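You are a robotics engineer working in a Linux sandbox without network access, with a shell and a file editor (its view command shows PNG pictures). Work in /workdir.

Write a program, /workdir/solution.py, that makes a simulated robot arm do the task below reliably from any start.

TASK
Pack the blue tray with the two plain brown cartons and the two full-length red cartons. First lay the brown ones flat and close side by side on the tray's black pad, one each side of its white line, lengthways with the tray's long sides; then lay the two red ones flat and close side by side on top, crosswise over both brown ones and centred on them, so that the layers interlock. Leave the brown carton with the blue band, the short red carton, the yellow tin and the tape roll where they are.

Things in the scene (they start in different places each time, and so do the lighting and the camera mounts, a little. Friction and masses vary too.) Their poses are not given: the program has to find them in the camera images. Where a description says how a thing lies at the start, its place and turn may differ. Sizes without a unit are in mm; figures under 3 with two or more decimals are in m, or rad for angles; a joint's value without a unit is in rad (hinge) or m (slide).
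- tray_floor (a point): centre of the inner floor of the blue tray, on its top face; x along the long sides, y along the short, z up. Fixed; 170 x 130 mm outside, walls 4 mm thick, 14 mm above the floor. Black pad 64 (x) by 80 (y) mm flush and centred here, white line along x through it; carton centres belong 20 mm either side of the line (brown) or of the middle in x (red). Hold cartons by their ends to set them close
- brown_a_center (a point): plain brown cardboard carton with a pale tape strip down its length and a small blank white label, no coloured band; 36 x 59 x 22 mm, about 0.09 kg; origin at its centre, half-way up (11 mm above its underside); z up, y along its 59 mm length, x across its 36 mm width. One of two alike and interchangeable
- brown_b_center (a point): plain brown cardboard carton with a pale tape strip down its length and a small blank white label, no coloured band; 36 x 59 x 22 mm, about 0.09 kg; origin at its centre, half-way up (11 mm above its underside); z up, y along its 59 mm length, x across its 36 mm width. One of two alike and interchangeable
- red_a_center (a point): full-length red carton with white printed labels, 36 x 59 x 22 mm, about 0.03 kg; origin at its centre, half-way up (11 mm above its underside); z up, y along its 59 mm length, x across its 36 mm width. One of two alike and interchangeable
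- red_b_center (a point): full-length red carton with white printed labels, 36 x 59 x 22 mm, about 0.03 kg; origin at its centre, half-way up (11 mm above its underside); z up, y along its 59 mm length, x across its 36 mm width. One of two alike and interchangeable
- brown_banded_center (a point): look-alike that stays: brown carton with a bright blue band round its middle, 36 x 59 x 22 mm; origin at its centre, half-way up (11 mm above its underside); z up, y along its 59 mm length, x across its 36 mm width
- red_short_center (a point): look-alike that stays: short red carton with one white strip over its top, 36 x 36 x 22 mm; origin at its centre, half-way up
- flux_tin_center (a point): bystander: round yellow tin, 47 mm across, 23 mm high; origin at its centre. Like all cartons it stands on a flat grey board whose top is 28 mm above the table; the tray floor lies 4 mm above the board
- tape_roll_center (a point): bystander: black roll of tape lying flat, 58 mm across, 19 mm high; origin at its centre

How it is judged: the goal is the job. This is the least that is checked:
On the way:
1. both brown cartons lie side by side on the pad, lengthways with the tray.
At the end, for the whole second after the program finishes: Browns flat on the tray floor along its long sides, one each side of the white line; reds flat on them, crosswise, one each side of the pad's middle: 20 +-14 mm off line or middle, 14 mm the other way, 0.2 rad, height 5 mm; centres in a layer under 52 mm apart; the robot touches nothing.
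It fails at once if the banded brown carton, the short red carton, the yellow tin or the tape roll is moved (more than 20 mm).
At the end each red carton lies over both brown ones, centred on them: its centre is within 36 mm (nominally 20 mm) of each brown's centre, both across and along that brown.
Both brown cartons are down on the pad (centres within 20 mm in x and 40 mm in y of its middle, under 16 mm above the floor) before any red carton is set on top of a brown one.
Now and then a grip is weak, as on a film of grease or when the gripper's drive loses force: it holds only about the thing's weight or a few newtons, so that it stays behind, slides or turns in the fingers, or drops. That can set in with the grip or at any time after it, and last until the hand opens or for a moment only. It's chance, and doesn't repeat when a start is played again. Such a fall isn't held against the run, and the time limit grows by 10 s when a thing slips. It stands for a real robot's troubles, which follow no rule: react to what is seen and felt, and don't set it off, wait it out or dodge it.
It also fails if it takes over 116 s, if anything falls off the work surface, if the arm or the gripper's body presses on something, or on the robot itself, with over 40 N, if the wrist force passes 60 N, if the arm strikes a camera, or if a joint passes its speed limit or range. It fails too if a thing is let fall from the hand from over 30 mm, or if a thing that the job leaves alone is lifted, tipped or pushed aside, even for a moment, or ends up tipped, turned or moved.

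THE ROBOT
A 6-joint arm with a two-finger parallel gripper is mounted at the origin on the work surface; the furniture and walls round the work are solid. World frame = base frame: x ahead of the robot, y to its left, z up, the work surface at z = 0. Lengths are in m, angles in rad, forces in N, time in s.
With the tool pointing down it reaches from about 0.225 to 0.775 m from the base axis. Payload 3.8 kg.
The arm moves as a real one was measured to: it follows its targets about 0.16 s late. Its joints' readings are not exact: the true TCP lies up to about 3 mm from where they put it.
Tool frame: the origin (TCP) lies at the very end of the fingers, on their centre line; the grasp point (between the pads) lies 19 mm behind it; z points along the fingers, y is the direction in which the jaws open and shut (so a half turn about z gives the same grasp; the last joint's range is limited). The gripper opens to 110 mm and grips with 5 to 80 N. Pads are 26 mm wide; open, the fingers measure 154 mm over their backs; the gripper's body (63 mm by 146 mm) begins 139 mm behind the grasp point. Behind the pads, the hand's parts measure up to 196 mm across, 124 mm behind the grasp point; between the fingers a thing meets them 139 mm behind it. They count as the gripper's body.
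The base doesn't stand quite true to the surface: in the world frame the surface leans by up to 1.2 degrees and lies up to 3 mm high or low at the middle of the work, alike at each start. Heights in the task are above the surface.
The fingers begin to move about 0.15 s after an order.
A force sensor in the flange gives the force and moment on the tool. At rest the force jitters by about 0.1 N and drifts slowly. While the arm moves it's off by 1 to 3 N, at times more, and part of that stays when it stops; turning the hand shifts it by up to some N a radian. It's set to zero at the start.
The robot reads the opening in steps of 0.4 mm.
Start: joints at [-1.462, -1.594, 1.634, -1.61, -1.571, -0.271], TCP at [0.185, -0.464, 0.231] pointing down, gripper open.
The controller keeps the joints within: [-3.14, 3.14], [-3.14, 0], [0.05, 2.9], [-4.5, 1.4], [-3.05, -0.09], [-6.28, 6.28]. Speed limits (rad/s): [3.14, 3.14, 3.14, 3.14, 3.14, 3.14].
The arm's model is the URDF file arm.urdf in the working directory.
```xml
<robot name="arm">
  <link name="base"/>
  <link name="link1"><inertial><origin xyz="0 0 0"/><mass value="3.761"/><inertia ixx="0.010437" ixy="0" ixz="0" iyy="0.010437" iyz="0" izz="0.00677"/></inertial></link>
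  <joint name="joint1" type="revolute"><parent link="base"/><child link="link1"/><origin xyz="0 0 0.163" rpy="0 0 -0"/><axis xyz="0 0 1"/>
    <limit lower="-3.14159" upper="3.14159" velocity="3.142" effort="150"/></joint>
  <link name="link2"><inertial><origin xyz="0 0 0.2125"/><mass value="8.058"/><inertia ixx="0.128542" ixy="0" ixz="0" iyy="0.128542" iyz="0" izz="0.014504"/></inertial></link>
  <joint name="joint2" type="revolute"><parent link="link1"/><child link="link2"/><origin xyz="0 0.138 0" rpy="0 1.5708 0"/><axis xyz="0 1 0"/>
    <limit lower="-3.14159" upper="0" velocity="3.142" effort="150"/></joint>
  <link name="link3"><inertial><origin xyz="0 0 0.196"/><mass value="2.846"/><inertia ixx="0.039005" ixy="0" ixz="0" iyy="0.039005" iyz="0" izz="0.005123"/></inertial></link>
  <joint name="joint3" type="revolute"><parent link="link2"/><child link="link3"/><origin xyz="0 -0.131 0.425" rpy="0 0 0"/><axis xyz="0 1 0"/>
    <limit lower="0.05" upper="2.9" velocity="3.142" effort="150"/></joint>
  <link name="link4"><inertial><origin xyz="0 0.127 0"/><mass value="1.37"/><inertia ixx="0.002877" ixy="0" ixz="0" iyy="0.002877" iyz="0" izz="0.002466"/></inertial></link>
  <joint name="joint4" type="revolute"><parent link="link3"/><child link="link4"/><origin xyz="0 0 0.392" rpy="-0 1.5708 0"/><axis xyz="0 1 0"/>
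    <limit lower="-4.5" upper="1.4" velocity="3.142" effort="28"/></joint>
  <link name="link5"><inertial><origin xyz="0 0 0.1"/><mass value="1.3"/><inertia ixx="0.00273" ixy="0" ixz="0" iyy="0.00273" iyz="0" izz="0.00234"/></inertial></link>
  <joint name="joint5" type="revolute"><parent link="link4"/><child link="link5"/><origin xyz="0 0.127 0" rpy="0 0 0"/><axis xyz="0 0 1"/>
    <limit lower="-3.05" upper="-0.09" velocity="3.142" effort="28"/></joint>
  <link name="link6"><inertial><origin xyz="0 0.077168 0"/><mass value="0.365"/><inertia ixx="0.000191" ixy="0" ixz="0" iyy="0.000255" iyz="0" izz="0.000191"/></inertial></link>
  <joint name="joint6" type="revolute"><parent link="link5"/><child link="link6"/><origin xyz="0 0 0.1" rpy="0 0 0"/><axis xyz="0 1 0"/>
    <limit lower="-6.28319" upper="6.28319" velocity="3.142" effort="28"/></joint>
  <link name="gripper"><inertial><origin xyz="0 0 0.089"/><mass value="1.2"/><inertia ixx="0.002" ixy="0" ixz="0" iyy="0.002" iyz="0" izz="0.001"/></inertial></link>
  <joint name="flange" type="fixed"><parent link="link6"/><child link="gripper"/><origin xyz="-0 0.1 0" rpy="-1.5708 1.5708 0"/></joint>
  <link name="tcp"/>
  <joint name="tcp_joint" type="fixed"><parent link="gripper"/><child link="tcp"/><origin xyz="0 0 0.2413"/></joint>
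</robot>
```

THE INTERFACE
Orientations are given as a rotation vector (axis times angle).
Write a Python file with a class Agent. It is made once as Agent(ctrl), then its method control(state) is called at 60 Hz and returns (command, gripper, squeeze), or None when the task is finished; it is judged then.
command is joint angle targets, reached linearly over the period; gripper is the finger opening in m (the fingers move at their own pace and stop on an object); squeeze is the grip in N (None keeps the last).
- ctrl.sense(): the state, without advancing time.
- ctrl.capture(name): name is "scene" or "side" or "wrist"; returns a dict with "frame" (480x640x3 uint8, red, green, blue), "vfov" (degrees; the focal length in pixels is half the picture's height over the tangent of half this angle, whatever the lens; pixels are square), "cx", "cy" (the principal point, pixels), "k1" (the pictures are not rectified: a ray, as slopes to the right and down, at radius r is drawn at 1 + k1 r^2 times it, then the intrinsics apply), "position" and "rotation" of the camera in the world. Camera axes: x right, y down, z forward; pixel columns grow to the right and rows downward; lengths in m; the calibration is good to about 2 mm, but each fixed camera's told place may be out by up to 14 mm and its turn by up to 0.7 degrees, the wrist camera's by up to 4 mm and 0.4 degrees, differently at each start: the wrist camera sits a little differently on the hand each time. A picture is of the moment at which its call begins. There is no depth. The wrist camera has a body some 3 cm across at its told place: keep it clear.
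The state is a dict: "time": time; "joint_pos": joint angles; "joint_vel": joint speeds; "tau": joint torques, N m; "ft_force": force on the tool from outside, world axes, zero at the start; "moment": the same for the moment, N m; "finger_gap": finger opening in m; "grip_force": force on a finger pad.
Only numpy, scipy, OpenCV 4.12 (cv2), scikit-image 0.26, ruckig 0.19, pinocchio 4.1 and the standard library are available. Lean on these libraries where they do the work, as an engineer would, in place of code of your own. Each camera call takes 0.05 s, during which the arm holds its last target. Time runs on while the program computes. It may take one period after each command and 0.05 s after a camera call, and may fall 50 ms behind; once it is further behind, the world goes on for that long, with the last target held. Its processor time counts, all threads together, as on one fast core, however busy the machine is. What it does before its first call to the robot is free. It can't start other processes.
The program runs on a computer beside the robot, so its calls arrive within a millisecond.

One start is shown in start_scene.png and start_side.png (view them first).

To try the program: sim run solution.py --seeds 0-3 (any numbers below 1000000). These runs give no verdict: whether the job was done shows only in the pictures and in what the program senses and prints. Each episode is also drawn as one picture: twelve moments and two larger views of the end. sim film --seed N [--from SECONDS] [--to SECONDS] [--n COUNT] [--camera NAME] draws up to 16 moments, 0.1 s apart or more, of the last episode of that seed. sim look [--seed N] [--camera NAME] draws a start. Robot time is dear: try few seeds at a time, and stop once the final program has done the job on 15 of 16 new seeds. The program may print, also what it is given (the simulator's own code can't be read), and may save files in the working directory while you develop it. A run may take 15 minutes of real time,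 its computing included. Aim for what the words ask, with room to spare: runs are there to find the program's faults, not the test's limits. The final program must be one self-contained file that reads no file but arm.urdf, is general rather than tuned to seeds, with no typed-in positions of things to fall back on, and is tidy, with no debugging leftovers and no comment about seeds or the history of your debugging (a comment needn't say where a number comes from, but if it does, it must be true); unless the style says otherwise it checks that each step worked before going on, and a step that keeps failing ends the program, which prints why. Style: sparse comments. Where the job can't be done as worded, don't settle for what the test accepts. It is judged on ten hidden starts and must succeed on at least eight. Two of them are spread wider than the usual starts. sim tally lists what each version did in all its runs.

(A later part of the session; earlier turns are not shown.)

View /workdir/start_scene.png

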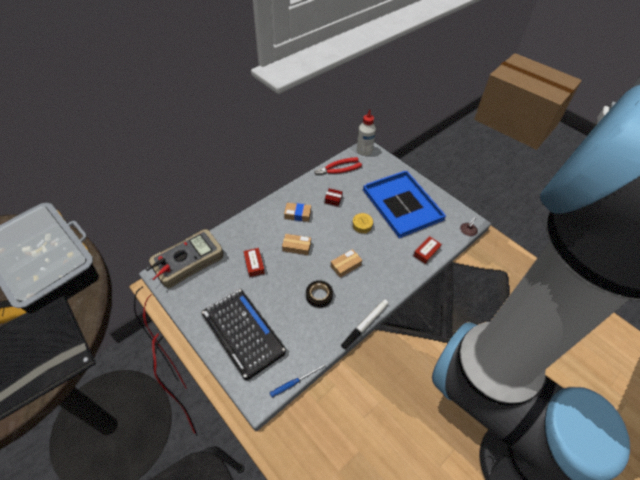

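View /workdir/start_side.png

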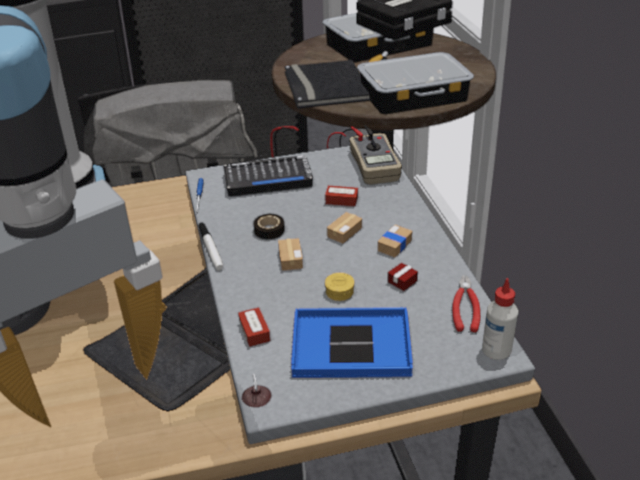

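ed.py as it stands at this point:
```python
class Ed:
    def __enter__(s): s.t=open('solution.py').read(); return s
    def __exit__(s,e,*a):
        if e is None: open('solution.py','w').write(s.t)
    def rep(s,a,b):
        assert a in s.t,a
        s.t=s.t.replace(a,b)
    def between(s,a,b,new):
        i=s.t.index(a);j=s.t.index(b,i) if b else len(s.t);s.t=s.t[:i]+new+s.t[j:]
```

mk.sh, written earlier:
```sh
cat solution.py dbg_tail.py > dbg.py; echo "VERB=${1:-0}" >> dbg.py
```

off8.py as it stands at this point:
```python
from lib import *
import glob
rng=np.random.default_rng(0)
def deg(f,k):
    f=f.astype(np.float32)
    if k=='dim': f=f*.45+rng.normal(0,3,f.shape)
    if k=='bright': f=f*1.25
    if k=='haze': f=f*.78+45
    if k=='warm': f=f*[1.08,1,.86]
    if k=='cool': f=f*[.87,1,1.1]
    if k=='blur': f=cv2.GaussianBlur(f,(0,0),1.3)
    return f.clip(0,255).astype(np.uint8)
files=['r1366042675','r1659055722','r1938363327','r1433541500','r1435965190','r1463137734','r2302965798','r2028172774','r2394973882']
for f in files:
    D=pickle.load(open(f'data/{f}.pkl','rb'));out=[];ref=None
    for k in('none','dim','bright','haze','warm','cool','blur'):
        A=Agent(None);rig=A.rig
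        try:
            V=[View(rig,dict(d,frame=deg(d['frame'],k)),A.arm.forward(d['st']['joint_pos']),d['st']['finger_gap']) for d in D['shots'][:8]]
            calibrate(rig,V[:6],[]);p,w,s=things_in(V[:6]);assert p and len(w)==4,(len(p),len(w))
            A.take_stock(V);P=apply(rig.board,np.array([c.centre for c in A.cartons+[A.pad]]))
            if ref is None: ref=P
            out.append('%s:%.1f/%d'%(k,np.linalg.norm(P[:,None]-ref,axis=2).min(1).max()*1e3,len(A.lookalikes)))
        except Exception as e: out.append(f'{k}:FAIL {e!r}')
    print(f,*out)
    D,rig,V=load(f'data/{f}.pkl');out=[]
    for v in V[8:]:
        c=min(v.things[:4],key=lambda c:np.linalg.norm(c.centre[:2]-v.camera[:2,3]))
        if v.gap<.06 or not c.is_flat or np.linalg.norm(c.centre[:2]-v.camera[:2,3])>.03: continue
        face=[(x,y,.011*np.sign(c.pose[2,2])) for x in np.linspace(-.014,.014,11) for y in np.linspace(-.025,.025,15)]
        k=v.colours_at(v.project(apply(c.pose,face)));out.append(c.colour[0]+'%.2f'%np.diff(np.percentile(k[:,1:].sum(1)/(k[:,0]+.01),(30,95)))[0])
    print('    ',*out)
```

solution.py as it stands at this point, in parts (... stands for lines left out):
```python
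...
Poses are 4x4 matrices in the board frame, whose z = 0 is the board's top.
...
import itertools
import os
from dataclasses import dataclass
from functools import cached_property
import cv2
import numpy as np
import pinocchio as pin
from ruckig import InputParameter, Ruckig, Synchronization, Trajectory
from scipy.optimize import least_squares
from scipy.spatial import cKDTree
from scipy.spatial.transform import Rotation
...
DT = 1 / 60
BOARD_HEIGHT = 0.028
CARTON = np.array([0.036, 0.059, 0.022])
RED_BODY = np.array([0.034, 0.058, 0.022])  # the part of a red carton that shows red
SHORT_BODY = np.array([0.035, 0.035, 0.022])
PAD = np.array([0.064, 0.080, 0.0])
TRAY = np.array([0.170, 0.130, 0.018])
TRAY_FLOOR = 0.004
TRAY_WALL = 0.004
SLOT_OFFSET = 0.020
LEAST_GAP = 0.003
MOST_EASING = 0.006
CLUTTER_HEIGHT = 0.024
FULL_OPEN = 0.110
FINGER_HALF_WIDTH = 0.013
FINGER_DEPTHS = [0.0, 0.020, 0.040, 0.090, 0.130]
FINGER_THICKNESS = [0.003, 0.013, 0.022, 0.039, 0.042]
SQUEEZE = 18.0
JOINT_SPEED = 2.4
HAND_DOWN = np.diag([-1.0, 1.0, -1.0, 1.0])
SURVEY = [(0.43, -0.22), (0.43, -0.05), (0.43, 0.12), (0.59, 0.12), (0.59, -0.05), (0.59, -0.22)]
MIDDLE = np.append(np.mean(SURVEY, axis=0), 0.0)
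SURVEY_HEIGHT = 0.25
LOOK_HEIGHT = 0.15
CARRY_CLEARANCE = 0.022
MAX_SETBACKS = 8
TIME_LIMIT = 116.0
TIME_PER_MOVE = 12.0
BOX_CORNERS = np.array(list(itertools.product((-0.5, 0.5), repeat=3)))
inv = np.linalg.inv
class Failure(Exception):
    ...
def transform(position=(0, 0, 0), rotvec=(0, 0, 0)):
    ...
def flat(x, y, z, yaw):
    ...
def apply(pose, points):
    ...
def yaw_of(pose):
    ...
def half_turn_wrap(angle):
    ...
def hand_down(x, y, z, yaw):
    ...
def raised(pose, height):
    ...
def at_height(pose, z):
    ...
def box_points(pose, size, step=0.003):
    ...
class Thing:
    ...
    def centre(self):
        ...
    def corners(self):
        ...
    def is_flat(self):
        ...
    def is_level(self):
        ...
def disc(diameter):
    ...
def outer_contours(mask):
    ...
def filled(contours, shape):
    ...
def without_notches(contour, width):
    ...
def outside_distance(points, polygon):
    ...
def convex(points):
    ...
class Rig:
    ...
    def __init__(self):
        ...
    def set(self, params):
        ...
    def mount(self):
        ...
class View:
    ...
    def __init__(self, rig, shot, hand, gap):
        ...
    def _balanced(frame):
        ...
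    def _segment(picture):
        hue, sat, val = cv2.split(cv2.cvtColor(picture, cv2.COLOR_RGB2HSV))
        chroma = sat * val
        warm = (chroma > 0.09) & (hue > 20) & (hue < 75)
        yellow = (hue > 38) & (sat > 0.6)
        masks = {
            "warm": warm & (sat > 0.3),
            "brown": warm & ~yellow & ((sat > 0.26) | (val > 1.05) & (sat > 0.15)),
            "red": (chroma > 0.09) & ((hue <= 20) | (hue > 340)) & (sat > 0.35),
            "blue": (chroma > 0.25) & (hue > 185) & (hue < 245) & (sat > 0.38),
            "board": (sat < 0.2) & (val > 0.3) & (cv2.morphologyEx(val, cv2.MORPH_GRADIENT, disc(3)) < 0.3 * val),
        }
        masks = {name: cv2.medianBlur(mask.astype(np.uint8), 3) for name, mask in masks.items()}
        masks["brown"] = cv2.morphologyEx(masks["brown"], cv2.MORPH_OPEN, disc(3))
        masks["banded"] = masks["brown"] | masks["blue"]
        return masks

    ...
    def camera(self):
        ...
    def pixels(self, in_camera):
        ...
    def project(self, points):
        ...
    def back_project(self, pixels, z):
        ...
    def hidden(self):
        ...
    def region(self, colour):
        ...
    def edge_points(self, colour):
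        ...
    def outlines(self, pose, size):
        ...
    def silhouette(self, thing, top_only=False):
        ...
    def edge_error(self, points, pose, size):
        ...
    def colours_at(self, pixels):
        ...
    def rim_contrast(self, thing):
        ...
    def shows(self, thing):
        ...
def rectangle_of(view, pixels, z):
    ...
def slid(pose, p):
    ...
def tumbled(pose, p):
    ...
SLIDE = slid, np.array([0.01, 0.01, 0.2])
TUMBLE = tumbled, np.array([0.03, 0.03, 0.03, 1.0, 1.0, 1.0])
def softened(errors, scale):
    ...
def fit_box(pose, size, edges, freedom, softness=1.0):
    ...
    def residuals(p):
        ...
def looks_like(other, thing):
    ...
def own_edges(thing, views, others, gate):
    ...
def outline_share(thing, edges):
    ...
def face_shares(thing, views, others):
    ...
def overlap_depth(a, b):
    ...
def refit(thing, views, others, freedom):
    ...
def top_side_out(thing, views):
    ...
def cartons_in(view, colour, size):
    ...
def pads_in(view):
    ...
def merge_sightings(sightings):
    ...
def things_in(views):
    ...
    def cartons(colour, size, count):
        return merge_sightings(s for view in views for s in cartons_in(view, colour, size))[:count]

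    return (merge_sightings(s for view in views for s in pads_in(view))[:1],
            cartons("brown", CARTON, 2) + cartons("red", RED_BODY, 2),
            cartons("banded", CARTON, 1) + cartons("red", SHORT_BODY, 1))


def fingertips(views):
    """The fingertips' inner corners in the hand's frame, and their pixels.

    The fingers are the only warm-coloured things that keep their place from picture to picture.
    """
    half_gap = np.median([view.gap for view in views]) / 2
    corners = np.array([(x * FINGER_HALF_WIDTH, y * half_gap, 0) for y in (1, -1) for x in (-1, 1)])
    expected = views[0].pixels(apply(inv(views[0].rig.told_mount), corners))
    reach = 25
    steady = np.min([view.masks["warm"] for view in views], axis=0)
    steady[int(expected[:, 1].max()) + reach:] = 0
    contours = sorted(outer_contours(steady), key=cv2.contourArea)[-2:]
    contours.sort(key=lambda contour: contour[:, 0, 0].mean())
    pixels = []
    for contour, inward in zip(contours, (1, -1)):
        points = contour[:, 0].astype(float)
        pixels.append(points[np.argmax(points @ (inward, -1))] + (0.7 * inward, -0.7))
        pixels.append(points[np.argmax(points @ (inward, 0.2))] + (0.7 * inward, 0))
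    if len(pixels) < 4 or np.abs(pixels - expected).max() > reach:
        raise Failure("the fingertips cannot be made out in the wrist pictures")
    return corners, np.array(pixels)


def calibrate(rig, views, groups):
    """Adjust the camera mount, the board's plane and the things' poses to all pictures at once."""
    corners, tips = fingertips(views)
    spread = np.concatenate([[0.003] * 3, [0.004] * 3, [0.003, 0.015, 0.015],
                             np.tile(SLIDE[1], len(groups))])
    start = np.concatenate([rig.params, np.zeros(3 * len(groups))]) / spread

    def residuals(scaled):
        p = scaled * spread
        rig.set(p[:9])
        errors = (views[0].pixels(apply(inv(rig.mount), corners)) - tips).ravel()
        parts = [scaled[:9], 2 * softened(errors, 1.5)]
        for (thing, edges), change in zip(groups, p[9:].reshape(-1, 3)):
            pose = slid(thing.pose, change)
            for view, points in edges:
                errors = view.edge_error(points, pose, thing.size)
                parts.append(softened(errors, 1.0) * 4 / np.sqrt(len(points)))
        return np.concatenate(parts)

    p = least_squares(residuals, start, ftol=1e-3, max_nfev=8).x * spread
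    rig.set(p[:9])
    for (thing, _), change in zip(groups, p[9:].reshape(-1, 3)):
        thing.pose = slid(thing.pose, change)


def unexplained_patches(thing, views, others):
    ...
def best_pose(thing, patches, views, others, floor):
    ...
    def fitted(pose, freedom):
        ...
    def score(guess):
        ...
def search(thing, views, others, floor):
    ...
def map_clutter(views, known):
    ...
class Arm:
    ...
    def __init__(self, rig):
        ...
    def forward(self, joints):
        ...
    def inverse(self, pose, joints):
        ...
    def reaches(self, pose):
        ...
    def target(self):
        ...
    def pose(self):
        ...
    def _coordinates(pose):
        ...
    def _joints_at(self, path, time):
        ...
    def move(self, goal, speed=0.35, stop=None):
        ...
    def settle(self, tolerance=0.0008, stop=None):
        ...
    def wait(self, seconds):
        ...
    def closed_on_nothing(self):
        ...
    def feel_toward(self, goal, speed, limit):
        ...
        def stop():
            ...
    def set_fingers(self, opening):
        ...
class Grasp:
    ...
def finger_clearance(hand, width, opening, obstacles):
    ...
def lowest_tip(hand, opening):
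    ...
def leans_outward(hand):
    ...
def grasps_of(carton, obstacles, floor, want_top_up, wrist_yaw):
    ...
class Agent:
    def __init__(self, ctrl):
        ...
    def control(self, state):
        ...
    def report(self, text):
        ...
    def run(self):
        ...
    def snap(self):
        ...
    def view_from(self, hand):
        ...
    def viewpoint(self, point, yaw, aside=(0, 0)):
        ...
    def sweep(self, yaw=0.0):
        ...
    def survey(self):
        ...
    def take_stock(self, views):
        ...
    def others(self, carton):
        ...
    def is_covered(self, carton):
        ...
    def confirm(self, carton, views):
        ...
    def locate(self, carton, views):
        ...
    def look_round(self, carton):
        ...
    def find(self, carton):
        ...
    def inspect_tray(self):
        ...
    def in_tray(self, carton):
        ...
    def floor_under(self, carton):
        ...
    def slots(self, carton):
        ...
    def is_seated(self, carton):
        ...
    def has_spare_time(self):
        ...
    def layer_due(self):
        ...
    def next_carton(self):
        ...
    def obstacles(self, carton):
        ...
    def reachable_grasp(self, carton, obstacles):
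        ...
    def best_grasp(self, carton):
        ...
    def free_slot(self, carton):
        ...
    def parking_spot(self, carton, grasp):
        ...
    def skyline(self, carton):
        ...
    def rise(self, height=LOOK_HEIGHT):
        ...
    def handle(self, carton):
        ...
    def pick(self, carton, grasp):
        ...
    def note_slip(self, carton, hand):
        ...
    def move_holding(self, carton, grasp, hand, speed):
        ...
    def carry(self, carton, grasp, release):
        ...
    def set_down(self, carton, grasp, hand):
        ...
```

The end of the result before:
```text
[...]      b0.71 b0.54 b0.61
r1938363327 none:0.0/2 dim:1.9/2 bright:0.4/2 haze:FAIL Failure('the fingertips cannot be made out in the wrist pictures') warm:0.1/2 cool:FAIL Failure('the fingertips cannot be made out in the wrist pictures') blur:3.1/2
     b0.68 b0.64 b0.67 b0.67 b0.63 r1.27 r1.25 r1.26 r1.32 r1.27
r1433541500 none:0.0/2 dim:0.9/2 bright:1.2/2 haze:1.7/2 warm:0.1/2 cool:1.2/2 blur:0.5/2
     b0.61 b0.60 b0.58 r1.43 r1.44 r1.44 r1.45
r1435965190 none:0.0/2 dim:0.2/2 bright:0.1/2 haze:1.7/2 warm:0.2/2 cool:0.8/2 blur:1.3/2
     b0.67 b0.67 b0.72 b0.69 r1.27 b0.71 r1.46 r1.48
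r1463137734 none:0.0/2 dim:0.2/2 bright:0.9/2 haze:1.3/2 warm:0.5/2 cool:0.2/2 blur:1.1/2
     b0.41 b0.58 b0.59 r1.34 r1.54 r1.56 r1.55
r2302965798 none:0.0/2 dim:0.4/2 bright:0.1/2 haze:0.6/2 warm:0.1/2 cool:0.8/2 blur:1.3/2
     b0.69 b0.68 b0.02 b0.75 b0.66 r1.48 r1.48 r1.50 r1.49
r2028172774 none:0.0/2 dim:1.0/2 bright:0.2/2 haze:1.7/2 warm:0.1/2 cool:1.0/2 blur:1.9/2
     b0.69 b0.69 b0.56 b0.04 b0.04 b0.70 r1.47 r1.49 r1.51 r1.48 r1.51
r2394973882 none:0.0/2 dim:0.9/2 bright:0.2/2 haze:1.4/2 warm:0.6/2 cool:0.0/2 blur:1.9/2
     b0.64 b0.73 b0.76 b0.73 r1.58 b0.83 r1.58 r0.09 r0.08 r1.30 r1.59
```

```bash
cd /workdir; python3 - <<'E'
from ed import Ed
with Ed() as e:
    e.rep('''            "warm": warm & (sat > 0.3),
''','')
    e.between('def fingertips','def calibrate','''def fingertips(views):
    """Inner corners of the fingertips that can be made out: in the hand's frame, and as pixels.

    The fingers are the only warm-coloured things that keep their place from picture to picture.
    """
    def expected(points):
        return views[0].pixels(apply(inv(views[0].rig.told_mount), points))

    warmth = np.sort([view.picture[..., 0] - view.picture[..., 2] for view in views], axis=0)[1]
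    warmth = cv2.medianBlur(warmth, 3)
    half_gap = np.median([view.gap for view in views]) / 2
    reach = 25
    corners, pixels = np.zeros((0, 3)), np.zeros((0, 2))
    for side in (1, -1):
        tip = np.array([(x, side * half_gap, 0) for x in (-FINGER_HALF_WIDTH, FINGER_HALF_WIDTH)])
        column, row = expected([(0, side * half_gap, -0.025)])[0].astype(int)
        mask = (warmth > 0.45 * np.median(warmth[row - 5:row + 6, column - 5:column + 6])).astype(np.uint8)
        mask[int(expected(tip)[1, 1]) + reach:] = 0
        for contour in outer_contours(mask):
            if cv2.pointPolygonTest(contour, (int(column), int(row)), False) > 0:
                points = contour[:, 0]
                seen = [points[np.argmax(points @ (side, -1))] + (0.7 * side, -0.7),
                        points[np.argmax(points @ (side, 0.2))] + (0.7 * side, 0)]
                shifts = seen - expected(tip)
                if np.abs(shifts).max() < reach and np.ptp(shifts, axis=0).max() < 6:
                    corners, pixels = np.vstack([corners, tip]), np.vstack([pixels, seen])
    return corners, pixels


''')
E
sed -i "s|A.take_stock(V);|nt=len(fingertips(V)[0])+len(fingertips(V[:6])[0]);A.take_stock(V);|; s|out.append('%s:%.1f/%d'%(k,|out.append('%s:%d/%.1f/%d'%(k,nt,|; s|^    D,rig,V=load.*|    print('   ',A.rig.params*1e3,D['rig']*1e3);continue|" off8.py; python3 off8.py
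```

```text
r1366042675 none:8/0.0/2 dim:8/0.8/2 bright:8/0.8/2 haze:8/0.4/2 warm:8/0.1/2 cool:8/2.3/2 blur:8/1.0/2
    [ -1.407  -2.88    1.408  -0.342   4.379   1.385   1.141 -11.839  15.696] [-1.127 -2.648  1.815  0.327  3.998  1.283  0.087 -7.453 15.555]
r1659055722 none:8/0.0/2 dim:8/0.7/2 bright:8/0.3/2 haze:8/1.6/2 warm:6/1.2/2 cool:8/0.2/2 blur:8/2.2/2
    [ 3.901 -1.395  1.486  3.504 -3.732 -0.738  0.223  6.562 18.758] [ 3.328 -1.654  2.132  2.3   -1.387 -0.103 -0.487 -4.912 14.143]
r1938363327 none:8/0.0/2 dim:8/0.5/2 bright:8/0.4/2 haze:8/2.0/2 warm:8/0.1/2 cool:8/2.1/2 blur:8/1.9/2
    [ 1.67   1.872 -1.748  3.211 -4.648  2.983  0.015  0.422 11.955] [ 1.07   1.778 -1.     3.08  -2.453  2.762 -0.736 -8.54  15.344]
r1433541500 none:8/0.0/2 dim:8/0.3/2 bright:8/1.3/2 haze:8/1.3/2 warm:8/0.1/2 cool:8/1.3/2 blur:8/0.5/2
    [ 0.198 -0.684  2.601 -0.243  1.54  -0.641  0.563 -7.003 13.229] [-0.347 -0.742  3.326 -0.019  3.512 -0.781 -0.312 -9.37  13.881]
r1435965190 none:8/0.0/2 dim:8/0.3/2 bright:8/0.2/2 haze:8/1.2/2 warm:8/0.2/2 cool:8/1.2/2 blur:8/2.3/2
    [ 1.114 -3.124 -0.47  -0.629 -6.785 -5.54   1.486  1.221 20.069] [ 0.752 -2.946  1.007 -0.243 -5.7   -5.42  -0.377 -3.103 15.022]
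r1463137734 none:8/0.0/2 dim:8/0.3/2 bright:8/0.7/2 haze:8/1.7/2 warm:8/0.4/2 cool:8/0.2/2 blur:8/0.8/2
    [-0.13   3.119  0.388  0.747 -2.336 -5.592  0.414 -2.683 12.121] [-0.356  3.246  0.844  1.05  -1.643 -5.046 -0.088 -6.018 11.406]
r2302965798 none:8/0.0/2 dim:8/0.5/2 bright:8/0.1/2 haze:8/1.2/2 warm:8/0.1/2 cool:8/2.1/2 blur:8/1.0/2
    [ -1.228  -0.269   3.534   3.353   2.657   0.629   1.203 -17.126   9.922] [ -1.246  -0.853   4.777   2.542   2.579   0.657  -0.558 -10.449  14.08 ]
r2028172774 none:8/0.0/2 dim:8/0.4/2 bright:8/0.2/2 haze:8/1.1/2 warm:8/0.1/2 cool:8/0.6/2 blur:8/1.4/2
    [ 2.451 -0.447  2.537  2.728 -5.081  1.919  0.101 -1.86  14.115] [ 2.191 -0.346  2.336  2.541 -4.052  1.979 -0.175 -9.188 16.762]
r2394973882 none:8/0.0/2 dim:8/0.2/2 bright:8/0.3/2 haze:8/1.3/2 warm:8/1.3/2 cool:8/0.2/2 blur:8/2.1/2
    [ 2.116 -1.577  1.548 -0.329 -3.577 -6.226  1.243 -1.942 14.304] [ 1.833 -1.326  2.343  0.313 -2.606 -5.542 -0.23  -9.912 14.448]
```

```bash
cd /workdir; sh mk.sh; cat dbg.py inj_tail.py > inj.py; echo "PLAN={0:.2,3:.17}" >> inj.py; sim run inj.py --seeds 9-11
```

```bash
cd /workdir; awk 'length>110{print FILENAME": "FNR": "length}' solution.py; sed -n '/^class Agent/,$p' solution.py
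```

```text
seed 9: ran (73.64 s, 1.71 s of it while the program computed)
  peaks (forces smoothed over 0.04 s; joint_speed as a share of its limit): {'wrist_N': 8.47, 'joint_speed': 0.55}
  printed:
    rig [ -1.226   -1.0026   2.3388  -3.5987  -0.1628  -1.7989  -0.2249 -11.8537  18.262 ] pad [0.5223 0.1797 0.004 ] -0.24 lookalikes 2
       INJECT 16.9
     18.0 s  the brown carton slipped out of the hand
     18.0 s  looking for a brown carton
       found [0.5251 0.0318 0.011 ] up [0. 0. 1.]
     30.4 s  brown carton set in the tray
     41.5 s  brown carton set in the tray
       INJECT 48.1
     49.1 s  the red carton slipped out of the hand
     49.1 s  looking for a red carton
       found [0.5699 0.1315 0.015 ] up [0. 0. 1.]
       pick [0.5698 0.1313 0.015 ] open 0.071 tipz 0.02 clear 0.002 packs True gap 0.057365
     60.8 s  red carton set in the tray
     71.0 s  red carton set in the tray
     72.2 s  all four cartons are seen in place
       end brown [ 0.4 18.8 11. ] 1.563;   end brown [  0.7 -20.1  11. ] 1.566;   end red [21.6 -3.2 33. ] 0.029;   end red [-19.5  -0.9  33. ] 0.005;
     data/r2715494254.pkl
seed 10: ran (109.05 s, 3.12 s of it while the program computed)
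  peaks (forces smoothed over 0.04 s; joint_speed as a share of its limit): {'wrist_N': 10.02, 'joint_speed': 0.58}
  printed:
    rig [ 2.7054 -1.8759 -1.6983 -0.2047  2.1244  0.4686  0.5434 -5.4469 15.2481] pad [0.5406 0.1804 0.004 ] 0.13 lookalikes 2
       INJECT 16.8
     17.9 s  the brown carton slipped out of the hand
     17.9 s  looking for a brown carton
       found [ 0.5215 -0.      0.0178] up [ 1.   -0.03  0.01]
       pick [0.5213 0.     0.0178] open 0.071 tipz 0.0192 clear 0.008 packs False gap 0.056979999999999996
     34.4 s  brown carton laid aside
     45.0 s  brown carton set in the tray
       INJECT 52.6
     53.6 s  the brown carton slipped out of the hand
     53.6 s  looking for a brown carton
       found [0.513  0.1224 0.0269] up [-0.3  -0.06  0.95]
       pick [0.513  0.1224 0.0269] open 0.071 tipz 0.0249 clear 0.0056 packs False gap 0.056979999999999996
     65.7 s  brown carton laid aside
     74.3 s  brown carton set in the tray
     84.8 s  brown carton set in the tray
     95.6 s  red carton set in the tray
    106.4 s  red carton set in the tray
    107.5 s  all four cartons are seen in place
       end brown [  0.9 -20.   11. ] 1.568;   end brown [ 0.8 19.9 11. ] -1.569;   end red [-19.1  -0.4  33. ] 0.001;   end red [20.  -0.6 33. ] 0.003;
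     data/r2745177433.pkl
seed 11: ran (98.37 s, 1.95 s of it while the program computed)
  peaks (forces smoothed over 0.04 s; joint_speed as a share of its limit): {'wrist_N': 9.64, 'joint_speed': 0.59}
  printed:
    rig [ -0.5538  -3.1066  -0.6953   0.4609  -3.7747  -3.4587   0.3682 -12.7839  13.9039] pad [0.5151 0.2234 0.004 ] -0.42 lookalikes 2
       INJECT 17.0
     18.1 s  the brown carton slipped out of the hand
     18.1 s  looking for a brown carton
       found [0.5269 0.1    0.011 ] up [0. 0. 1.]
     32.0 s  brown carton set in the tray
       pick [0.527  0.1002 0.011 ] open 0.048 tipz 0.005 clear 0.0053 packs False gap 0.034265
     43.4 s  brown carton laid aside
       INJECT 49.3
     50.3 s  the brown carton slipped out of the hand
     50.3 s  looking for a brown carton
       found [0.5114 0.1283 0.0187] up [1.   0.   0.02]
       pick [0.5115 0.1283 0.0187] open 0.071 tipz 0.0201 clear 0.0121 packs False gap 0.056979999999999996
     65.6 s  brown carton laid aside
     75.2 s  brown carton set in the tray
     85.1 s  red carton set in the tray
     95.8 s  red carton set in the tray
     96.9 s  all four cartons are seen in place
       end brown [  1.  -20.8  11. ] 1.568;   end brown [ 1.  19.8 11. ] 1.568;   end red [-18.6  -0.2  33. ] -0.009;   end red [21.3 -0.5 33. ] 0.003;
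     data/r2740427729.pkl
seed 9 drawn, picture: /workdir/pics/film_20_9.png
seed 10 drawn, picture: /workdir/pics/film_20_10.png
seed 11 drawn, picture: /workdir/pics/film_20_11.png
3 run
```

```text
solution.py: 216: 114
solution.py: 779: 112
solution.py: 794: 115
solution.py: 858: 113
solution.py: 1135: 112
class Agent:
    def __init__(self, ctrl):
        self.rig = Rig()
        self.arm = Arm(self.rig)
        self.ctrl = ctrl
        self.pad = None
        self.cartons, self.lookalikes, self.walls = [], [], []
        self.tumbled = set()
        self.fixed_obstacles = None
        self.spots = None
        self.script = self.run()

    def control(self, state):
        self.arm.state = state
        if self.arm.joints is None:
            self.arm.joints = np.array(state["joint_pos"])
        try:
            next(self.script)
        except StopIteration:
            return None
        except Failure as failure:
            print(f"Stopped: {failure}.")
            return None
        return self.arm.joints, self.arm.opening, SQUEEZE

    def report(self, text):
        print(f"{self.arm.state['time']:5.1f} s  {text}")

    def run(self):
        yield from self.survey()
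        for _ in range(len(self.cartons) + MAX_SETBACKS):
            carton = self.next_carton()
            if carton is None:
                break
            yield from self.handle(carton)
        if self.next_carton() is not None:
            raise Failure("the cartons are still not packed after repeated tries")
        self.report("all four cartons are seen in place")

    # Seeing

    def snap(self):
        state = self.ctrl.sense()
        shot = self.ctrl.capture("wrist")
        return View(self.rig, shot, self.arm.forward(state["joint_pos"]), state["finger_gap"])

    def view_from(self, hand):
        yield from self.arm.move(hand)
        yield from self.arm.settle(0.002)
        return self.snap()

    def viewpoint(self, point, yaw, aside=(0, 0)):
        """A hand pose that puts the camera nearly over point."""
        return flat(point[0], point[1], LOOK_HEIGHT, yaw) @ transform((aside[0] - 0.06, aside[1], 0)) @ HAND_DOWN

    def sweep(self, yaw=0.0):
        views = []
        for x, y in SURVEY:
            views.append((yield from self.view_from(hand_down(x, y, SURVEY_HEIGHT, yaw))))
        return views

    def survey(self):
        views = yield from self.sweep()
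        calibrate(self.rig, views, [])
        pads, wanted, spare = things_in(views)
        if not pads or len(wanted) < 4:
            views += yield from self.sweep(np.pi / 2)
            pads, wanted, spare = things_in(views)
        if not pads:
            raise Failure("the tray's pad is not in sight")
        if len(wanted) < 4:
            raise Failure(f"only {len(wanted)} of the four cartons are in sight")

        self.pad = pads[0][0]
        for turn in (0, np.pi / 2):
            yaw = half_turn_wrap(yaw_of(self.pad.pose) + turn)
            views.append((yield from self.view_from(self.viewpoint(self.pad.centre, yaw))))
        self.take_stock(views)

    def take_stock(self, views):
        pads, wanted, spare = things_in(views)
        calibrate(self.rig, views, pads + wanted + spare)
        self.pad = pads[0][0]
        self.cartons = [thing for thing, _ in wanted]
        self.lookalikes = [thing for thing, _ in spare]

        tray = at_height(self.pad.pose, TRAY[2] / 2)
        for axis, side in itertools.product((0, 1), (1, -1)):
            size, offset = TRAY.copy(), np.zeros(3)
            size[axis], offset[axis] = TRAY_WALL, side * (TRAY[axis] - TRAY_WALL) / 2
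            self.walls.append(Thing("wall", size, tray @ transform(offset)))
        boxes = [(tray, TRAY)] + [(t.pose, t.size) for t in self.cartons + self.lookalikes]
        self.fixed_obstacles = np.vstack([map_clutter(views, boxes)]
                                         + [box_points(t.pose, t.size) for t in self.lookalikes + self.walls])
        starts = np.array([thing.centre[:2] for thing in self.cartons + self.lookalikes])
        axes = (np.arange(a, b + 0.005, 0.005) for a, b in zip(starts.min(axis=0), starts.max(axis=0)))
        self.spots = np.stack(np.meshgrid(*axes), -1).reshape(-1, 2)

    def others(self, carton):
        return [thing for thing in self.cartons + self.lookalikes + self.walls if thing is not carton]

    def is_covered(self, carton):
        return any(other.centre[2] > carton.centre[2] + 0.008
                   and np.linalg.norm(other.centre[:2] - carton.centre[:2]) < 0.045
                   for other in self.cartons)

    def confirm(self, carton, views):
        """Refine the carton's pose if the pictures show it about where it is thought to be."""
        others = self.others(carton)
        fitted = refit(carton, views, others, SLIDE if carton.is_level else TUMBLE)
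        outline = outline_share(fitted, own_edges(fitted, views, others, 12))
        coloured, rim = face_shares(fitted, views, others)
        if outline < 0.75 or rim < 0.6 or coloured < (0.5 if self.is_covered(carton) else 0.85):
            return False
        carton.pose = fitted.pose
        return True

    def locate(self, carton, views):
        pose = search(carton, views, self.others(carton), self.floor_under)
        if pose is None:
            return False
        carton.pose = pose
        carton.pose = top_side_out(carton, [view for view in views if view.shows(carton)] or views)
        self.tumbled.add(carton)
        return True

    def look_round(self, carton):
        """Locate the carton from three sides, and any neighbour that it has knocked."""
        yield from self.rise()
        self.arm.opening = FULL_OPEN
        yaw = yaw_of(self.arm.target)
        views = []
        for aside in ((-0.01, -0.06), (-0.01, 0.06), (0.06, 0.0)):
            views.append((yield from self.view_from(self.viewpoint(carton.centre, yaw, aside))))
        found = self.locate(carton, views)
        knocked = False
        for other in self.cartons:
            shown = [view for view in views if view.shows(other)]
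            if other is carton or len(shown) < 2:
                continue
            before = other.centre.copy()
            if not self.confirm(other, shown) and not self.is_covered(other):
                self.locate(other, shown)
            knocked |= np.linalg.norm(other.centre - before) > 0.003
        return self.locate(carton, views) if knocked else found

    def find(self, carton):
        self.report(f"looking for a {carton.colour} carton")
        if (yield from self.look_round(carton)):
            return
        if not self.locate(carton, (yield from self.sweep())):
            raise Failure(f"a {carton.colour} carton is lost from sight")
        yield from self.look_round(carton)

    def inspect_tray(self):
        view = yield from self.view_from(self.viewpoint(self.pad.centre, yaw_of(self.arm.target)))
        for carton in sorted(filter(self.in_tray, self.cartons), key=lambda c: -c.centre[2]):
            if carton.is_flat and not self.confirm(carton, [view]) and not self.is_covered(carton):
                yield from self.find(carton)
                break

    # Planning

    def in_tray(self, carton):
        return (np.abs(apply(inv(self.pad.pose), carton.centre)[:2]) < TRAY[:2] / 2).all()

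    def floor_under(self, carton):
        return TRAY_FLOOR if self.in_tray(carton) else 0.0

    def slots(self, carton):
        """The two slots of the carton's layer, x outward, each with how far its twin intrudes."""
        if carton.colour == "brown":
            layer = self.pad.pose @ flat(0, 0, CARTON[2] / 2, np.pi / 2)
        else:
            middle = np.mean([c.centre for c in self.cartons if c.colour == "brown"], axis=0)
            layer = flat(*middle[:2], TRAY_FLOOR + 1.5 * CARTON[2], yaw_of(self.pad.pose))
        twin = next(c for c in self.cartons if c.colour == carton.colour and c is not carton)
        twin_points = box_points(twin.pose, CARTON)
        for turn in (0, np.pi):
            slot = layer @ flat(0, 0, 0, turn) @ transform((SLOT_OFFSET, 0, 0))
            x, y, z = apply(inv(slot), twin_points).T
            beside = (np.abs(y) < CARTON[1] / 2 + LEAST_GAP) & (z > -0.008) & (x < 0.03)
            yield slot, max(0.0, x[beside].max(initial=-1) + CARTON[0] / 2 + LEAST_GAP)

    def is_seated(self, carton):
        for slot, intrusion in self.slots(carton):
            offset = inv(slot) @ carton.pose
            x, y, z = offset[:3, 3]
            if (carton.is_flat and -0.004 < x < 0.004 + min(intrusion, MOST_EASING)
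                    and abs(y) < 0.005 and abs(z) < 0.004 and abs(half_turn_wrap(yaw_of(offset))) < 0.08):
                return True
        return False

    @property
    def has_spare_time(self):
        """Whether there is time to turn a carton that has landed upside down."""
        moves = 2 + sum(not self.is_seated(carton) for carton in self.cartons)
        return self.arm.state["time"] + moves * TIME_PER_MOVE < TIME_LIMIT

    @property
    def layer_due(self):
        return "red" if all(self.is_seated(c) for c in self.cartons if c.colour == "brown") else "brown"

    def next_carton(self):
        due = self.layer_due
        loose = [c for c in self.cartons if c.colour == due and not self.is_seated(c)]
        in_the_way = [c for c in self.cartons if c.colour == "red" and due == "brown" and self.in_tray(c)]
        strays = in_the_way + [c for c in loose if self.in_tray(c) or not c.is_flat]
        if strays:
            return max(strays, key=lambda c: c.centre[2])
        return max(loose, key=lambda c: self.best_grasp(c).score, default=None)

    def obstacles(self, carton):
        return np.vstack([self.fixed_obstacles]
                         + [box_points(c.pose, CARTON) for c in self.cartons if c is not carton])

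    def reachable_grasp(self, carton, obstacles):
        grasps = grasps_of(carton, obstacles, self.floor_under(carton), self.has_spare_time,
                           yaw_of(self.arm.target))
        return next((grasp for grasp in grasps if self.arm.reaches(grasp.hand)), None)

    def best_grasp(self, carton):
        grasp = self.reachable_grasp(carton, self.obstacles(carton))
        if grasp is None:
            raise Failure(f"a {carton.colour} carton lies where the hand cannot take it")
        return grasp

    def free_slot(self, carton):
        """The carton's footing in a slot, eased away from its twin if need be; None if blocked."""
        choices = [flat(*apply(slot, (intrusion, 0, -CARTON[2] / 2)), half_turn_wrap(yaw_of(slot)))
                   for slot, intrusion in self.slots(carton) if intrusion < MOST_EASING]
        return min(choices, key=lambda s: np.linalg.norm(s[:3, 3] - carton.centre), default=None)

    def parking_spot(self, carton, grasp):
        """A roomy footing on the board, turned so that the next grip is a good one."""
        obstacles = self.obstacles(carton)
        room = cKDTree(np.vstack([obstacles, self.pad.corners])[:, :2]).query(self.spots)[0]
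        detour = np.linalg.norm(self.spots - (MIDDLE[:2] + carton.centre[:2]) / 2, axis=1)
        spot = self.spots[np.argmax(np.minimum(room, 0.06) - 0.04 * detour)]
        best, best_score = None, -np.inf
        for yaw in np.arange(-np.pi / 2, np.pi / 2 + 0.01, np.pi / 8):
            footing = flat(*spot, 0, yaw)
            hand = footing @ grasp.release
            if leans_outward(hand) or not self.arm.reaches(hand):
                continue
            regrasp = self.reachable_grasp(Thing(carton.colour, carton.size, hand @ grasp.grip), obstacles)
            if regrasp is None:
                continue
            clearance = finger_clearance(hand, grasp.width, grasp.opening, obstacles)
            score = regrasp.score + 6 * min(clearance, 0.005) - 0.001 * abs(yaw - yaw_of(grasp.hand))
            if score > best_score:
                best, best_score = footing, score
        if best is None:
            raise Failure("there is no place to lay a carton down for a fresh grip")
        return best

    def skyline(self, carton):
        """Height of the tallest thing that the hand may pass over."""
        return max([CLUTTER_HEIGHT] + [c.corners[:, 2].max() for c in self.cartons if c is not carton])

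    # Acting

    def rise(self, height=LOOK_HEIGHT):
        if self.arm.target[2, 3] < height:
            yield from self.arm.move(at_height(self.arm.target, height))

    def handle(self, carton):
        """Take the carton to its slot, or to a free spot if it cannot go there yet."""
        if carton.is_level:
            yaw = yaw_of(self.best_grasp(carton).hand)
            view = yield from self.view_from(self.viewpoint(carton.centre, yaw))
            if not self.confirm(carton, [view]):
                yield from self.find(carton)
            elif carton.is_flat and carton in self.tumbled:
                carton.pose = top_side_out(carton, [view])
        grasp = self.best_grasp(carton)
        slot = self.free_slot(carton) if grasp.packs and carton.colour == self.layer_due else None
        release = (self.parking_spot(carton, grasp) if slot is None else slot) @ grasp.release

        if not ((yield from self.pick(carton, grasp))
                and (yield from self.carry(carton, grasp, release))
                and (yield from self.set_down(carton, grasp, release))):
            yield from self.find(carton)
            return
        self.report(f"{carton.colour} carton " + ("laid aside" if slot is None else "set in the tray"))
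        yield from self.rise(self.skyline(None) + 0.015)
        if slot is not None:
            yield from self.inspect_tray()

    def pick(self, carton, grasp):
        arm = self.arm
        arm.opening = grasp.opening
        start = grasp.hand @ transform((0, 0, -0.028))
        if grasp.hand[2, 2] > -0.98 or start[2, 3] < self.skyline(carton) + 0.005:
            yield from arm.move(at_height(start, max(start[2, 3], self.skyline(carton)) + 0.03))
        yield from arm.move(start)
        yield from arm.settle(0.003)
        if (yield from arm.feel_toward(grasp.hand, 0.03, 4.0)):
            self.report("the fingers met something on the way down")
        else:
            yield from arm.set_fingers(0.0)
            if abs(arm.state["finger_gap"] - grasp.width) < 0.005:
                return True
            self.report("the fingers did not close on the carton")
            yield from arm.set_fingers(grasp.opening)
        yield from arm.move(start)
        return False

    def note_slip(self, carton, hand):
        self.report(f"the {carton.colour} carton slipped out of the hand")
        carton.pose = flat(*hand[:2, 3], CARTON[2] / 2, yaw_of(hand))

    def move_holding(self, carton, grasp, hand, speed):
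        """Move with the carton in hand. Returns whether it is still there."""
        arm = self.arm
        last_held = arm.pose
        for _ in itertools.chain(arm.move(hand, speed), arm.settle(0.003)):
            if arm.state["finger_gap"] > grasp.width - 0.008:
                last_held = arm.pose
            yield
        if arm.state["finger_gap"] < grasp.width - 0.008:
            yield from arm.wait(0.25)
        if arm.closed_on_nothing:
            self.note_slip(carton, last_held)
        return not arm.closed_on_nothing

    def carry(self, carton, grasp, release):
        """Lift the carton and bring it over its place. Returns whether it got there."""
        hang = CARTON[2] / 2 if grasp.packs else np.linalg.norm(CARTON) / 2
        height = max(self.skyline(carton) + hang, carton.centre[2]) + CARRY_CLEARANCE
        lifted, over_goal = (raised(hand, height - (hand @ grasp.grip)[2, 3]) for hand in (grasp.hand, release))
        if not (yield from self.move_holding(carton, grasp, lifted, 0.15)):
            return False
        if self.arm.state["grip_force"] < 0.4 * SQUEEZE:
            self.report("the grip has gone weak, so the carton is put back")
            yield from self.set_down(carton, grasp, grasp.hand)
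            return False
        return (yield from self.move_holding(carton, grasp, over_goal, 0.3))

    def set_down(self, carton, grasp, hand):
        """Lower the carton until it is felt to land, early if it has slid, and let go."""
        arm = self.arm
        for height, speed, limit in ((0.024, 0.08, 6.0), (0.004, 0.03, 4.0), (-0.003, 0.012, 2.5)):
            if (yield from arm.feel_toward(raised(hand, height), speed, limit)):
                break
        if arm.closed_on_nothing:
            self.note_slip(carton, hand)
            return False
        carton.pose = hand @ grasp.grip
        yield from arm.set_fingers(grasp.opening)
        yield from arm.move(arm.target @ transform((0, 0, -0.028)), 0.12)
        return True
```

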